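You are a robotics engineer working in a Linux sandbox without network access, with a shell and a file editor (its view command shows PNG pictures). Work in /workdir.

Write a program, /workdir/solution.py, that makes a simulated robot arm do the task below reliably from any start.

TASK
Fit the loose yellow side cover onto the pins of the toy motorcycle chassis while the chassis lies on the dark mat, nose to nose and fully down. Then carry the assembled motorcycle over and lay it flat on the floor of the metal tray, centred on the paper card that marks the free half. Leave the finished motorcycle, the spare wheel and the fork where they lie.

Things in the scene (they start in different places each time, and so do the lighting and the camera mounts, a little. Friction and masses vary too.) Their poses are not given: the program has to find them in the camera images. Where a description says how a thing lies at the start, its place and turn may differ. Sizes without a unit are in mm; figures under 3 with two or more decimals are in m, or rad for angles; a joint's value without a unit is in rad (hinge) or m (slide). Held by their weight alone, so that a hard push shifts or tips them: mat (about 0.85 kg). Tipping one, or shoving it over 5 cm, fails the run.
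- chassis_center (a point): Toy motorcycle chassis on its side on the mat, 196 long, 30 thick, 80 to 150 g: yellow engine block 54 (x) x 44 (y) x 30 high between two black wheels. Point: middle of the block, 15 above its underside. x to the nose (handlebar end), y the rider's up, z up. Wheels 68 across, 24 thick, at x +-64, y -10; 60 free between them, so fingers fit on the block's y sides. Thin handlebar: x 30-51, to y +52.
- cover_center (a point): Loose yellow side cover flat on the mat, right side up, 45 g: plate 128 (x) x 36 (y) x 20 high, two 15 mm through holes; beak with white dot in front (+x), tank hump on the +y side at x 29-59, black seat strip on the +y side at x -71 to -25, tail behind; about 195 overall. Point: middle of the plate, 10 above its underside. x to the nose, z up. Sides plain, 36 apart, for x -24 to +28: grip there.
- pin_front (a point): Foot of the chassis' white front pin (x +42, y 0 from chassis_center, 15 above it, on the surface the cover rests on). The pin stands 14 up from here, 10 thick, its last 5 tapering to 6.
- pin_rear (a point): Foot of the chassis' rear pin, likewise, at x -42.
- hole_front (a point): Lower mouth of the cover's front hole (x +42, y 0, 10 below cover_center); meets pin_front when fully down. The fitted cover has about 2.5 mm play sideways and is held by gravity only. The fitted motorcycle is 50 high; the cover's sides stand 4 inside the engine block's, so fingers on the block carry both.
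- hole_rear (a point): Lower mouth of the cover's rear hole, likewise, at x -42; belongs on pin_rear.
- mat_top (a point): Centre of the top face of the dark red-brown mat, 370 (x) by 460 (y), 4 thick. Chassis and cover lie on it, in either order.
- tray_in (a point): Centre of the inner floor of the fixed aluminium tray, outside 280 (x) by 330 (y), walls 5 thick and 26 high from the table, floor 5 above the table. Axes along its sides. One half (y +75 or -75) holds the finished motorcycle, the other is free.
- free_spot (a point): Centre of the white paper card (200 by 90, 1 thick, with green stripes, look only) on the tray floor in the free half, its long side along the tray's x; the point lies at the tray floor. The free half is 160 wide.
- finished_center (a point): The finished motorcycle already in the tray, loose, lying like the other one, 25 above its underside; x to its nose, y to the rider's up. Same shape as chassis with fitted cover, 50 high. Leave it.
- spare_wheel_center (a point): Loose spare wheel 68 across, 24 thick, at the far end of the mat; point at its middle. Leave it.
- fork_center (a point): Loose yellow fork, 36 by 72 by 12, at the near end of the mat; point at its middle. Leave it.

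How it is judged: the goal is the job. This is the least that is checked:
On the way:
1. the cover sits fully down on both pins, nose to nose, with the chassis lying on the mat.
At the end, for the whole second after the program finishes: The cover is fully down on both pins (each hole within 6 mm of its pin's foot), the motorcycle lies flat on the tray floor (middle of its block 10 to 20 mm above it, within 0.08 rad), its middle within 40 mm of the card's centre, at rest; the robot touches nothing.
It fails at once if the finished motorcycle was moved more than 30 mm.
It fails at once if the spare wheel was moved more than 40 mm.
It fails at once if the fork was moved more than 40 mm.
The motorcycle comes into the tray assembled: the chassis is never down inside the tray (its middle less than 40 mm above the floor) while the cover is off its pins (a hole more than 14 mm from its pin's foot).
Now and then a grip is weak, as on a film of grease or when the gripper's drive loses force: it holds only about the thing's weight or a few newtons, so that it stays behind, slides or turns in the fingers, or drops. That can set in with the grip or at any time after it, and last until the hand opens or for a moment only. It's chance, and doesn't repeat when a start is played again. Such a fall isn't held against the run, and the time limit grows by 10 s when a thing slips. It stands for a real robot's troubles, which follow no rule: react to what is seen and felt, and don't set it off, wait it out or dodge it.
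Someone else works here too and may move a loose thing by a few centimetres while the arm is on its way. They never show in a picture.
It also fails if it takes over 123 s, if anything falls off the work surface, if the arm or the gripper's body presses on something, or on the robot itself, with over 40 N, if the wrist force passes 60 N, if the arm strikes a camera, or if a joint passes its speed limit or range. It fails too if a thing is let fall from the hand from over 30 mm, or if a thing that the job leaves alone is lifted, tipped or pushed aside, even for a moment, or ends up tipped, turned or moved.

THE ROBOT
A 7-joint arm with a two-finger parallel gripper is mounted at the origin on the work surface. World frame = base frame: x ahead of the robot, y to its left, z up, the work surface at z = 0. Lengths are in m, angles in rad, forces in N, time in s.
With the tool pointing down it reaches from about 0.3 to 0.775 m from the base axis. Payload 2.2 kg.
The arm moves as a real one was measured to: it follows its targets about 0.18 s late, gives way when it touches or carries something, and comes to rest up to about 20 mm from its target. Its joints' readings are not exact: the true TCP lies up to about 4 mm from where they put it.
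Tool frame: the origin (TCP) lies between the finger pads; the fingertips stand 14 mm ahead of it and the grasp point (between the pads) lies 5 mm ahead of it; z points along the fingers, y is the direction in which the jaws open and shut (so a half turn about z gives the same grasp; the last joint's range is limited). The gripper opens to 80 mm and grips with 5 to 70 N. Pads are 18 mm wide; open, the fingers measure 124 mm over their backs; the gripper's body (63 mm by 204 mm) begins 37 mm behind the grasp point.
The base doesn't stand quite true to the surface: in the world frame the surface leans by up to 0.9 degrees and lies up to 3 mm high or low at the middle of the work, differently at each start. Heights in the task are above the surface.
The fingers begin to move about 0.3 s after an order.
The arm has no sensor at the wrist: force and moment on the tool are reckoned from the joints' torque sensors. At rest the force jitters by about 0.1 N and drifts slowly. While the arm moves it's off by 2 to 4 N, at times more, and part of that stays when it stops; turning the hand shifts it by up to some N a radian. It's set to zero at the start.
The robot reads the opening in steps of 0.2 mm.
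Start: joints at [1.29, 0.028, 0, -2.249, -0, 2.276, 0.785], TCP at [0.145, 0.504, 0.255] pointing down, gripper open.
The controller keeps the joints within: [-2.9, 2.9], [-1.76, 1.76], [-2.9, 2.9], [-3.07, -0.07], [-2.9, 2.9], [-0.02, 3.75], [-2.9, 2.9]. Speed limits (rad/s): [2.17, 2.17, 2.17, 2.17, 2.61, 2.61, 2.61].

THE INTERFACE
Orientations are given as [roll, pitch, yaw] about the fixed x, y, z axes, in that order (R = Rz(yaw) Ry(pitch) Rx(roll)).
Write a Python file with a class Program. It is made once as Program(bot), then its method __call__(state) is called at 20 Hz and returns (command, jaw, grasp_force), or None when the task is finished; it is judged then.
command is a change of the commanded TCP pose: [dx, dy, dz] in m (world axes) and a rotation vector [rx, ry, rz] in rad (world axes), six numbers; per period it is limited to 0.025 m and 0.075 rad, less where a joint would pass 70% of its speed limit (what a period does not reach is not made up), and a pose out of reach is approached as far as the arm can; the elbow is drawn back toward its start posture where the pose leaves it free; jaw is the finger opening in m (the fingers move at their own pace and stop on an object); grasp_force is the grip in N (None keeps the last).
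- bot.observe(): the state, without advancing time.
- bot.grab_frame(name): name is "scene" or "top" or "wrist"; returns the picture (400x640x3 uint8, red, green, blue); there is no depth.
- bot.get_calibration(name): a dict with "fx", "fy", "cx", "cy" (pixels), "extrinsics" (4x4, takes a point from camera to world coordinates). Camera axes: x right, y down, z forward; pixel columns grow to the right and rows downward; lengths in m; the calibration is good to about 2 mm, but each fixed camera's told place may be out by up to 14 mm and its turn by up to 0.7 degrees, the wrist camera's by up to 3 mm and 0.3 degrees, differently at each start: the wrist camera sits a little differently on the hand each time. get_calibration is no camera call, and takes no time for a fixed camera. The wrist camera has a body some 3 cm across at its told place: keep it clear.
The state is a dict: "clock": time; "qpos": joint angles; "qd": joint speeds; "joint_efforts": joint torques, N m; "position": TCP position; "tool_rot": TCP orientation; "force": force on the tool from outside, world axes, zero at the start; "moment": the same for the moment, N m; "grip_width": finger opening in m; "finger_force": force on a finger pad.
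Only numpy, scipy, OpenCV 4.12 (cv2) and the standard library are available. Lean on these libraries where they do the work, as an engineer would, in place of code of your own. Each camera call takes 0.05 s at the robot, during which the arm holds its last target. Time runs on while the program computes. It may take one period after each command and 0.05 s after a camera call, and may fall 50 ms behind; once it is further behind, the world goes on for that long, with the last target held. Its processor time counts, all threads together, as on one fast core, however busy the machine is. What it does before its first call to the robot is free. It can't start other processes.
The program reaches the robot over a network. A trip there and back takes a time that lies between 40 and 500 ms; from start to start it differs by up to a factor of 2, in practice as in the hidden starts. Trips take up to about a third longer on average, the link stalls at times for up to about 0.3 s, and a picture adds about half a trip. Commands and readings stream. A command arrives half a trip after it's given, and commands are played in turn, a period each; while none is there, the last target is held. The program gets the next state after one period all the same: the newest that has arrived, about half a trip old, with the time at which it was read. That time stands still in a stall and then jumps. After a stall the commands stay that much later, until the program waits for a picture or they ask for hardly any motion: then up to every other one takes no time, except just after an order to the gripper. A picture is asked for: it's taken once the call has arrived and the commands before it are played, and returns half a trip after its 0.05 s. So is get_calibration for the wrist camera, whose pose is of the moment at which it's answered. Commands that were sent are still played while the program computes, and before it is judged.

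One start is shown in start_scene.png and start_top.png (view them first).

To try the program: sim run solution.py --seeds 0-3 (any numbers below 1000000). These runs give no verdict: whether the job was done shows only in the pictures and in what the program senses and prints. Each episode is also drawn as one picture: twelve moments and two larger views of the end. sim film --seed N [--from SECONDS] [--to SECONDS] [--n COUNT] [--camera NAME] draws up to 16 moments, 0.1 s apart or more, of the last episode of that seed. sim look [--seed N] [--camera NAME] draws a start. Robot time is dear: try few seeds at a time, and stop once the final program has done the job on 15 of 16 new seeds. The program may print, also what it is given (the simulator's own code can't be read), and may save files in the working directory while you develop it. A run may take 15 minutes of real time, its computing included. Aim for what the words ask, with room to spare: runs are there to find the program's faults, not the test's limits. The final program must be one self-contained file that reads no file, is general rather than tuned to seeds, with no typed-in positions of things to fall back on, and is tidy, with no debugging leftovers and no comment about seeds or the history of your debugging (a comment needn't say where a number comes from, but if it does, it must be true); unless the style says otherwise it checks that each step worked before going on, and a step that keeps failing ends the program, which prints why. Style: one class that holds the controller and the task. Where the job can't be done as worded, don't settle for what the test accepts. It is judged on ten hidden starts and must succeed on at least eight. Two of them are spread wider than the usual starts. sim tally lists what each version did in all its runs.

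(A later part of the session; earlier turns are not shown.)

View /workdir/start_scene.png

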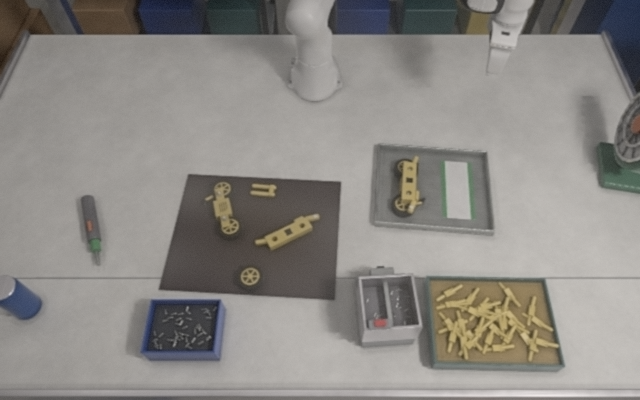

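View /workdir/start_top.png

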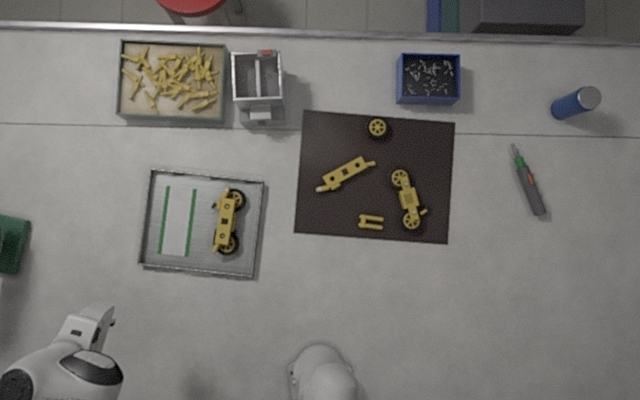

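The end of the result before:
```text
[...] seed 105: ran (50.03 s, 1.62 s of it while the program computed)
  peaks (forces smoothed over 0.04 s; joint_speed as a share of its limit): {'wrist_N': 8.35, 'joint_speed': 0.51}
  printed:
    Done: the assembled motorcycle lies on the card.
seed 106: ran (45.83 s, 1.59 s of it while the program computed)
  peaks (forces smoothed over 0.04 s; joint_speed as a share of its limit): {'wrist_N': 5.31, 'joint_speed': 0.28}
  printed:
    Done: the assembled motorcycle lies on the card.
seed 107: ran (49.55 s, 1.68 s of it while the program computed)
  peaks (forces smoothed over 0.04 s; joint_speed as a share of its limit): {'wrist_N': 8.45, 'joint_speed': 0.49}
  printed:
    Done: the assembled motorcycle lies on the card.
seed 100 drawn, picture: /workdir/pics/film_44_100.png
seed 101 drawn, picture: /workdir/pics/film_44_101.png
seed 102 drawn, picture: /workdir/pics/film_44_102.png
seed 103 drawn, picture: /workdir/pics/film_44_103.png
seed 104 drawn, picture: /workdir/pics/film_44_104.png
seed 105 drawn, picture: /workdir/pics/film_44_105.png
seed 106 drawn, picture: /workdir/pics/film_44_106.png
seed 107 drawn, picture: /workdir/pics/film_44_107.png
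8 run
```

```bash
cd /workdir; sim run solution.py --seeds 108-115; sim film --seed 100 --from 33 --to 44 --n 8 --camera wrist
```

View /workdir/pics/film_44_100.png

```text
seed 108: ran (60.14 s, 2.19 s of it while the program computed)
  peaks (forces smoothed over 0.04 s; joint_speed as a share of its limit): {'wrist_N': 6.04, 'joint_speed': 0.31}
  printed:
    Setback at 15 s: the part slipped out of the grip.
    Done: the assembled motorcycle lies on the card.
seed 109: ran (46.45 s, 1.65 s of it while the program computed)
  peaks (forces smoothed over 0.04 s; joint_speed as a share of its limit): {'wrist_N': 7.29, 'joint_speed': 0.39}
  printed:
    Done: the assembled motorcycle lies on the card.
seed 110: ran (48.61 s, 1.62 s of it while the program computed)
  peaks (forces smoothed over 0.04 s; joint_speed as a share of its limit): {'wrist_N': 8.57, 'joint_speed': 0.42}
  printed:
    Done: the assembled motorcycle lies on the card.
seed 111: ran (58.3 s, 2.58 s of it while the program computed)
  peaks (forces smoothed over 0.04 s; joint_speed as a share of its limit): {'wrist_N': 7.92, 'joint_speed': 0.38}
  printed:
    Setback at 34 s: the grip is weak.
    Done: the assembled motorcycle lies on the card.
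seed 112: ran (45.73 s, 1.63 s of it while the program computed)
  peaks (forces smoothed over 0.04 s; joint_speed as a share of its limit): {'wrist_N': 7.69, 'joint_speed': 0.38}
  printed:
    Done: the assembled motorcycle lies on the card.
seed 113: ran (51.76 s, 1.65 s of it while the program computed)
  peaks (forces smoothed over 0.04 s; joint_speed as a share of its limit): {'wrist_N': 8.72, 'joint_speed': 0.53}
  printed:
    Done: the assembled motorcycle lies on the card.
seed 114: ran (57.04 s, 2.03 s of it while the program computed)
  peaks (forces smoothed over 0.04 s; joint_speed as a share of its limit): {'wrist_N': 8.07, 'joint_speed': 0.5}
  printed:
    Setback at 15 s: the grip is weak.
    Done: the assembled motorcycle lies on the card.
seed 115: ran (48.83 s, 1.67 s of it while the program computed)
  peaks (forces smoothed over 0.04 s; joint_speed as a share of its limit): {'wrist_N': 7.2, 'joint_speed': 0.49}
  printed:
    Done: the assembled motorcycle lies on the card.
seed 108 drawn, picture: /workdir/pics/film_52_108.png
seed 109 drawn, picture: /workdir/pics/film_52_109.png
seed 110 drawn, picture: /workdir/pics/film_52_110.png
seed 111 drawn, picture: /workdir/pics/film_52_111.png
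seed 112 drawn, picture: /workdir/pics/film_52_112.png
seed 113 drawn, picture: /workdir/pics/film_52_113.png
seed 114 drawn, picture: /workdir/pics/film_52_114.png
seed 115 drawn, picture: /workdir/pics/film_52_115.png
8 run
picture: /workdir/pics/part_0_100.png
```

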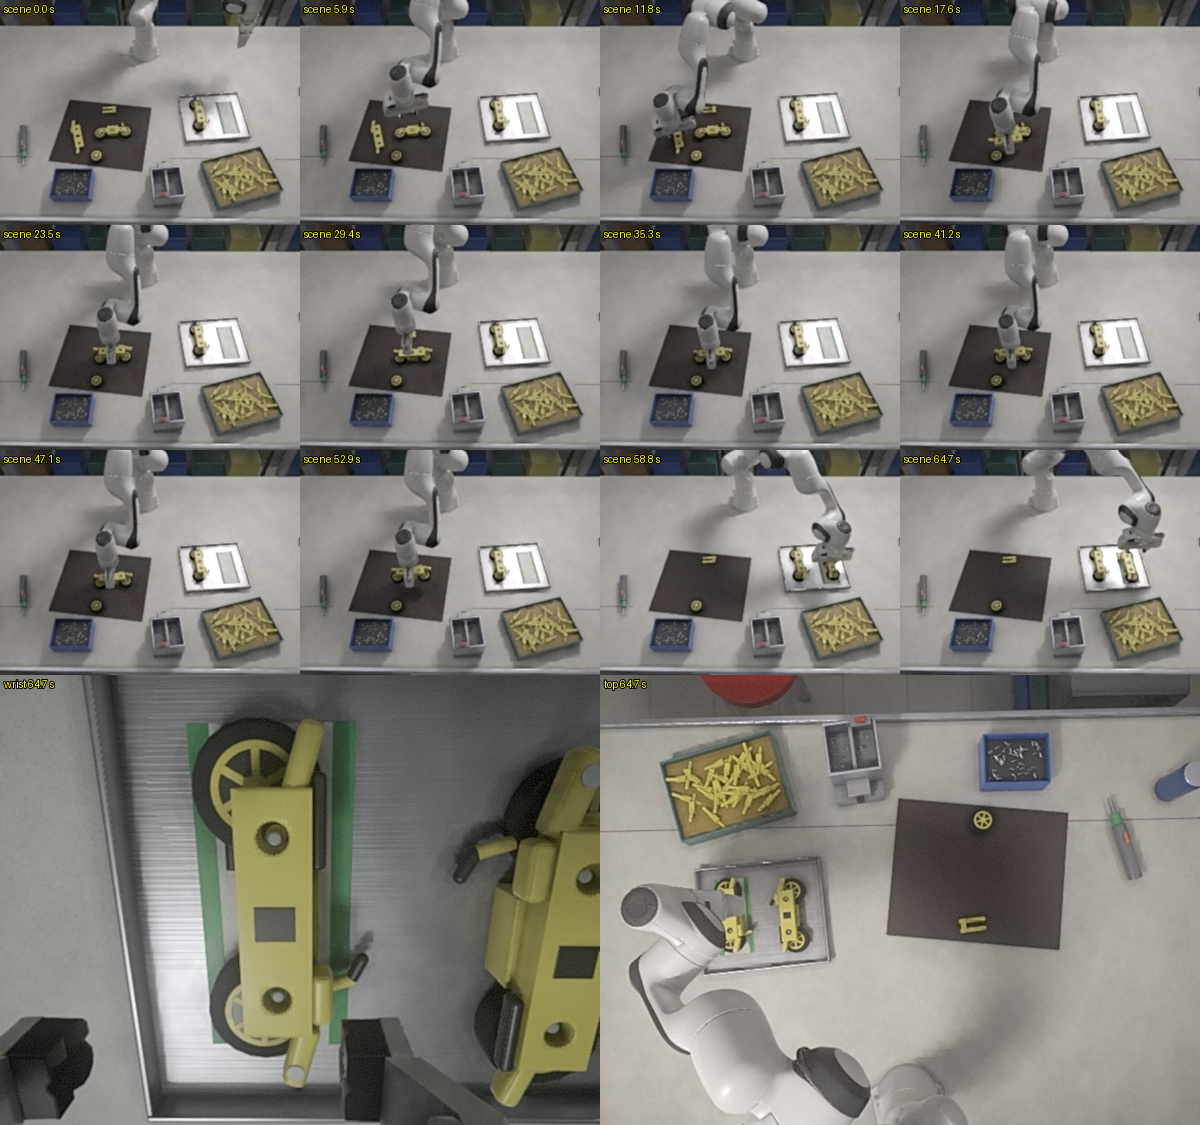

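```bash
cd /workdir; python3 - <<'E'
import cv2,glob,numpy as np
a=[];b=[]
for s in range(100,116):
    im=cv2.imread(glob.glob(f'pics/film_*_{s}.png')[0]);w=cv2.resize(im[675:,:600],(440,330));cv2.putText(w,str(s),(380,20),0,.7,(0,255,255),2);a.append(w)
    f,l=im[70:200,30:280],im[520:650,930:1180];b.append(cv2.resize(np.hstack([f,l]),None,fx=1.7,fy=1.7))
cv2.imwrite('m.png',np.vstack([np.hstack(a[i:i+4]) for i in range(0,16,4)]))
cv2.imwrite('m2.png',np.vstack([np.hstack(b[i:i+2]) for i in range(0,16,2)]))
E
sim tally | tail -30
```

View /workdir/m.png

View /workdir/m2.png

View /workdir/pics/part_0_100.png

```text
versions 1-9: 23 runs
version 10, devi_over.py: 1 runs, on seeds 10; peak wrist force 3 N, highest fall 15 mm, largest shift of a thing to be left alone 0 mm
version 11, devi_wall.py: 1 runs, on seeds 13; peak wrist force 26 N, highest fall 12 mm, largest shift of a thing to be left alone 0 mm
version 12, devi_miss.py: 1 runs, on seeds 8; peak wrist force 14 N, highest fall 0 mm, largest shift of a thing to be left alone 0 mm
version 13, devi_over.py: 2 runs, on seeds 16-17; peak wrist force 26 N, highest fall 15 mm, largest shift of a thing to be left alone 1 mm
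version 14, devi_side.py: 1 runs, on seeds 18; peak wrist force 8 N, highest fall 34 mm, largest shift of a thing to be left alone 0 mm
version 15, devi_bike.py: 1 runs, on seeds 19; peak wrist force 16 N, highest fall 50 mm, largest shift of a thing to be left alone 50 mm
version 16, devi_moved.py: 1 runs, on seeds 20; peak wrist force 7 N, highest fall 0 mm, largest shift of a thing to be left alone 0 mm
version 17, ex5.py: 1 runs, on seeds 5; peak wrist force 2 N, highest fall 0 mm, largest shift of a thing to be left alone 0 mm
version 18, devi_over.py: 1 runs, on seeds 16; peak wrist force 4 N, highest fall 11 mm, largest shift of a thing to be left alone 0 mm
version 19, devi_lift.py: 1 runs, on seeds 21; peak wrist force 7 N, highest fall 13 mm, largest shift of a thing to be left alone 0 mm
version 20, devi_wall.py: 2 runs, on seeds 22-23; peak wrist force 9 N, highest fall 17 mm, largest shift of a thing to be left alone 2 mm
version 21, solution.py as it stands: 16 runs, on seeds 100-115; peak wrist force 9 N, highest fall 11 mm, largest shift of a thing to be left alone 0 mm
```

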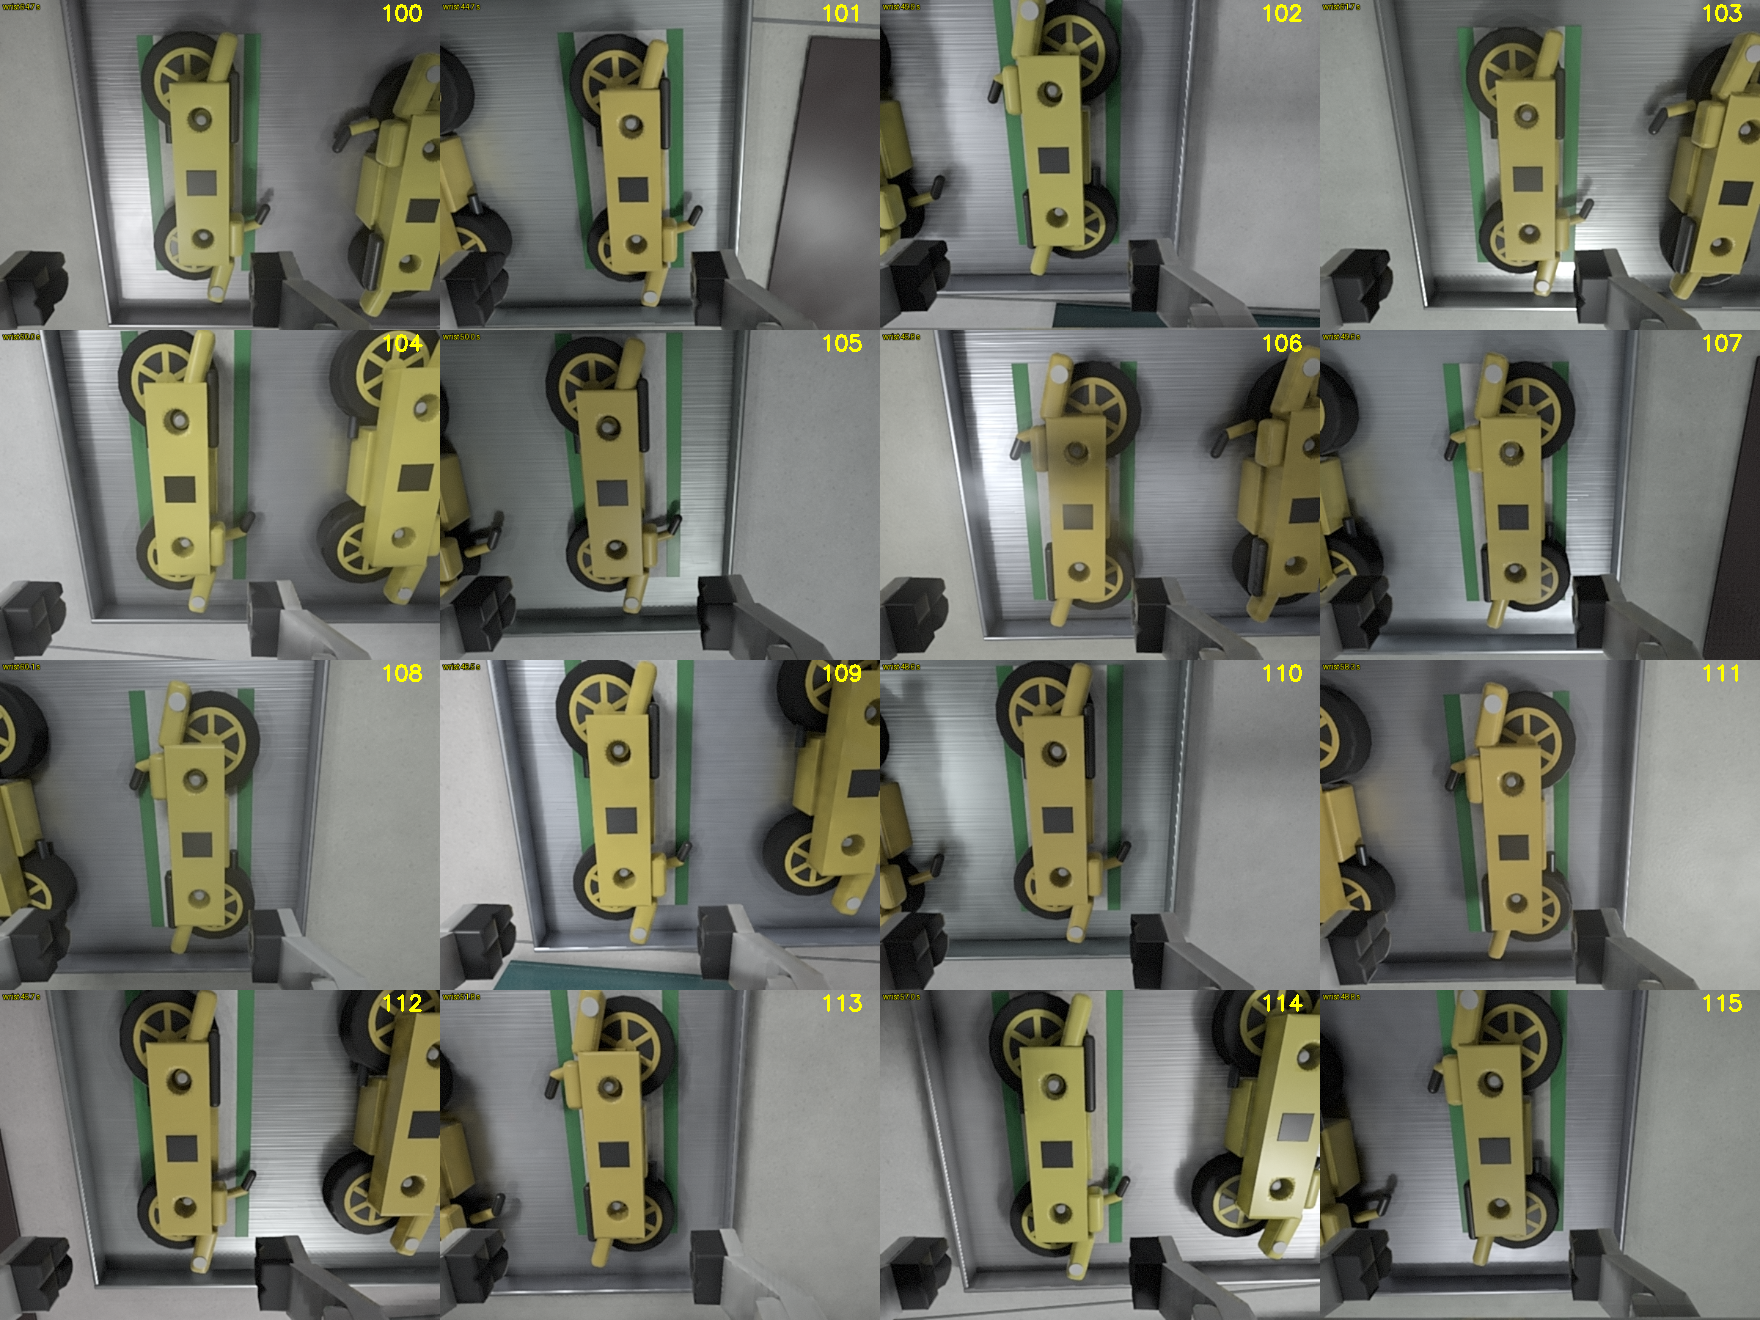

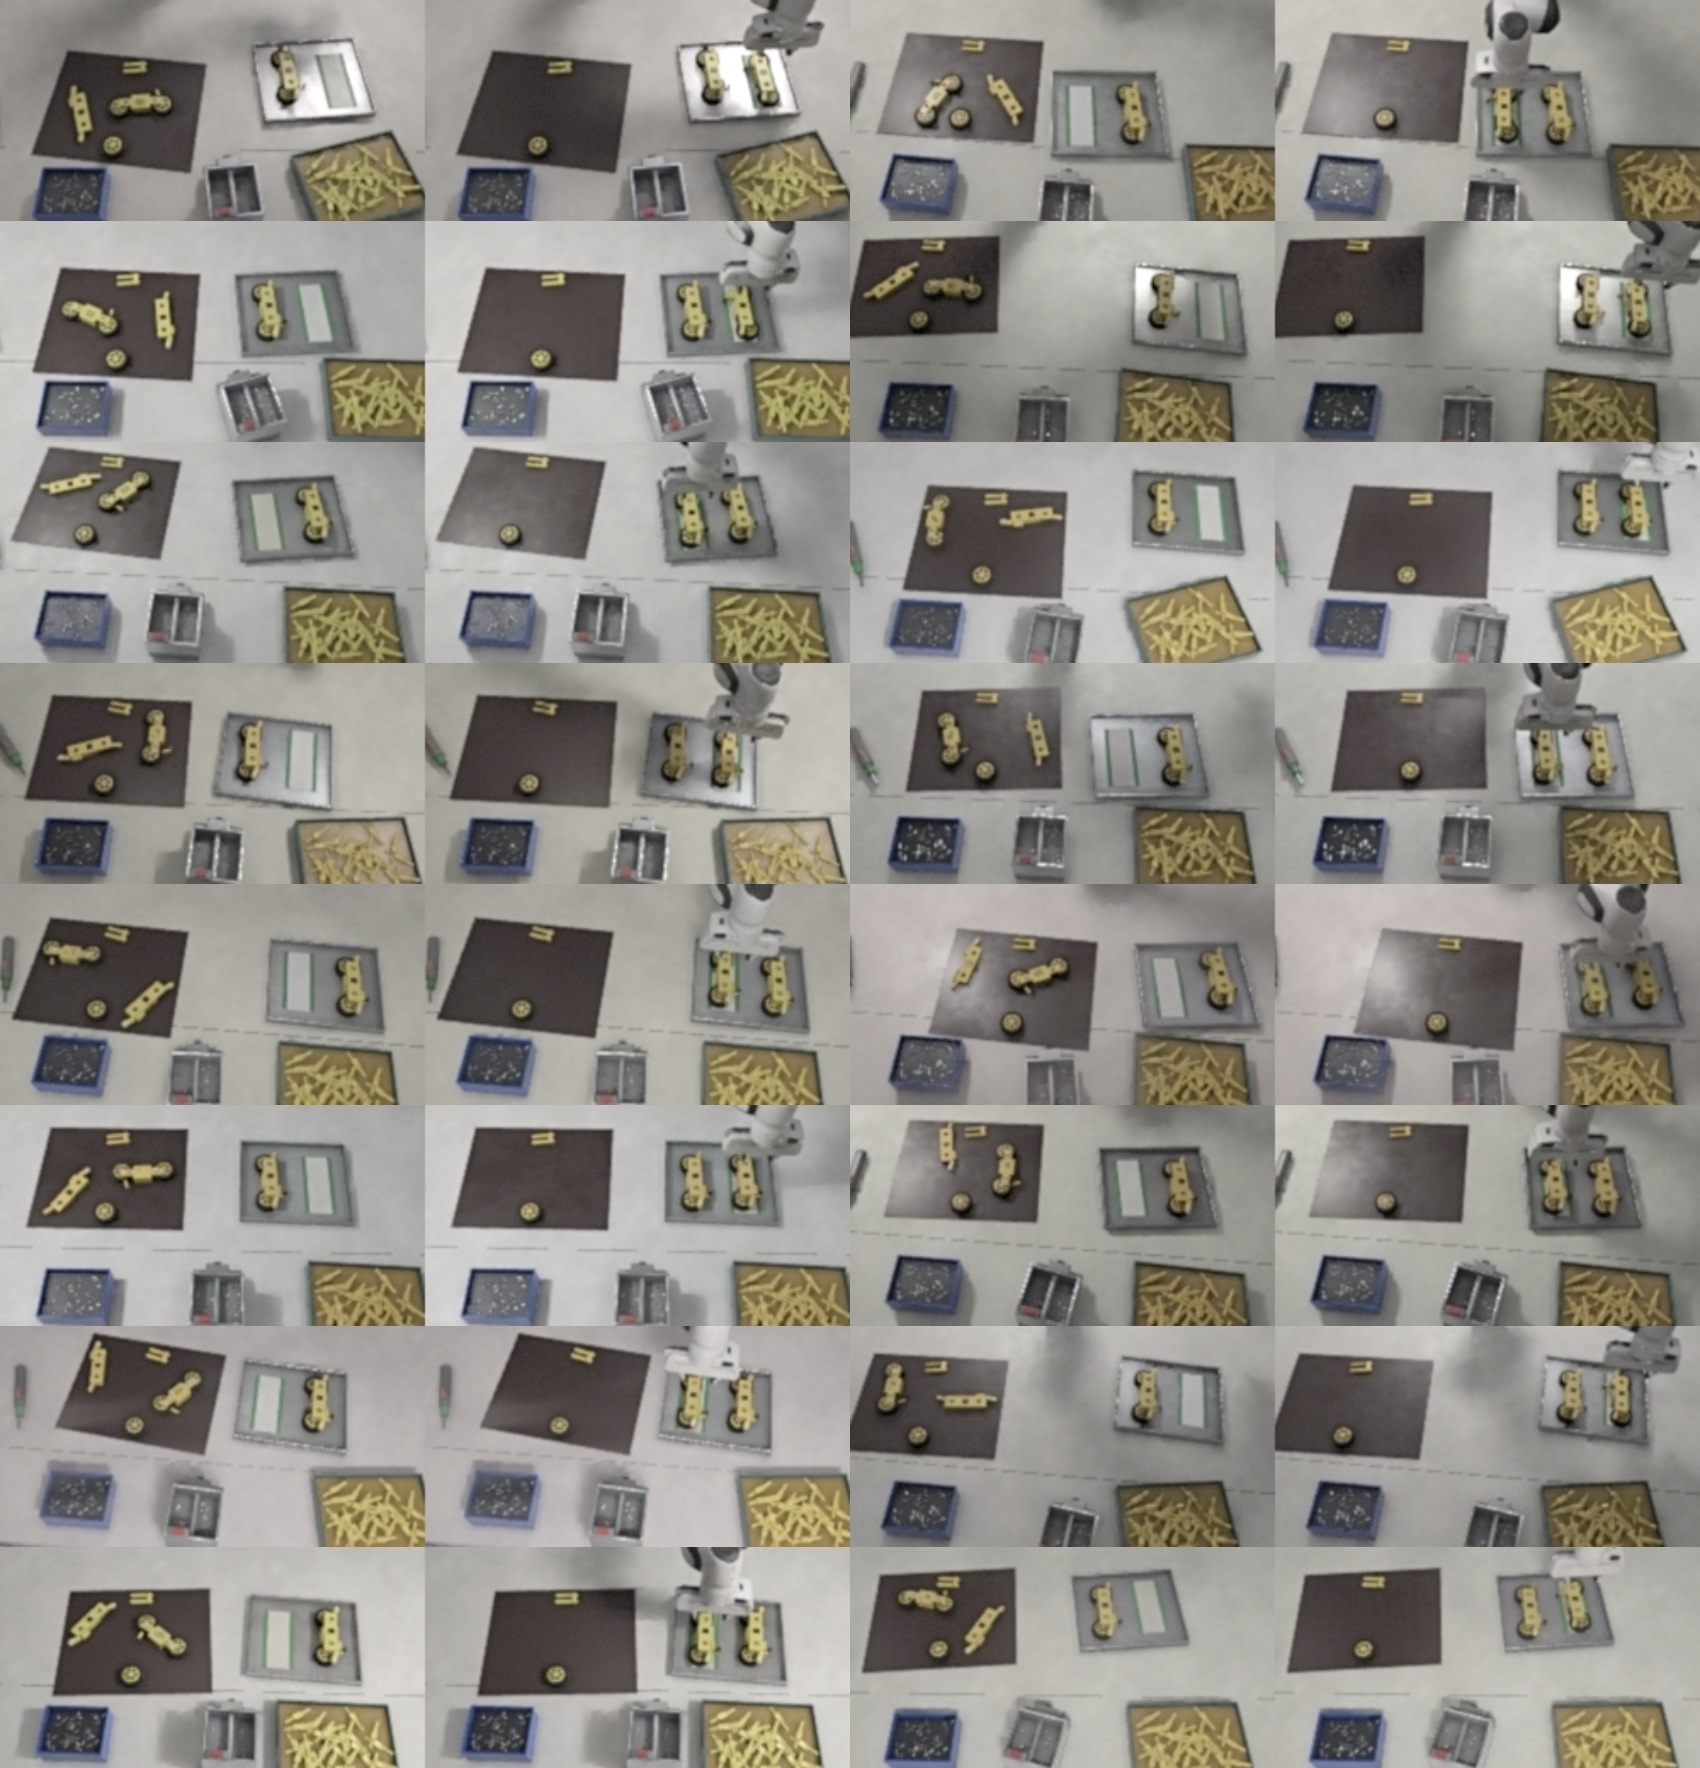

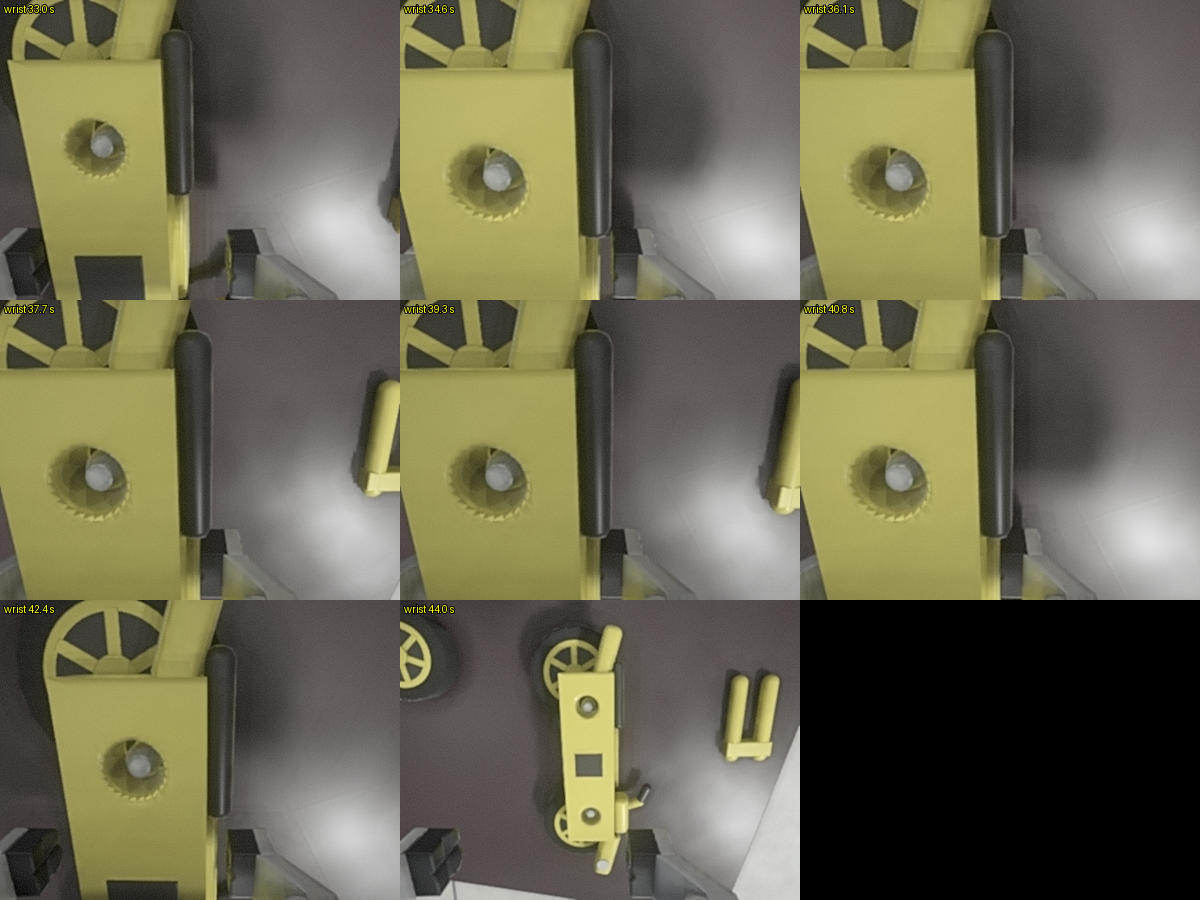

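```bash
cd /workdir; ls pics | grep _19; sim film --seed 19 --from 35 --to 50 --n 12 --camera top; sim tally | head -5
```

```bash
cd /workdir; cp $(ls pics/film_*_19.png) m.png
```

View /workdir/m.png

```text
film_30_19.png
picture: /workdir/pics/part_1_19.png
versions 1-9: 23 runs
version 10, devi_over.py: 1 runs, on seeds 10; peak wrist force 3 N, highest fall 15 mm, largest shift of a thing to be left alone 0 mm
version 11, devi_wall.py: 1 runs, on seeds 13; peak wrist force 26 N, highest fall 12 mm, largest shift of a thing to be left alone 0 mm
version 12, devi_miss.py: 1 runs, on seeds 8; peak wrist force 14 N, highest fall 0 mm, largest shift of a thing to be left alone 0 mm
version 13, devi_over.py: 2 runs, on seeds 16-17; peak wrist force 26 N, highest fall 15 mm, largest shift of a thing to be left alone 1 mm
```

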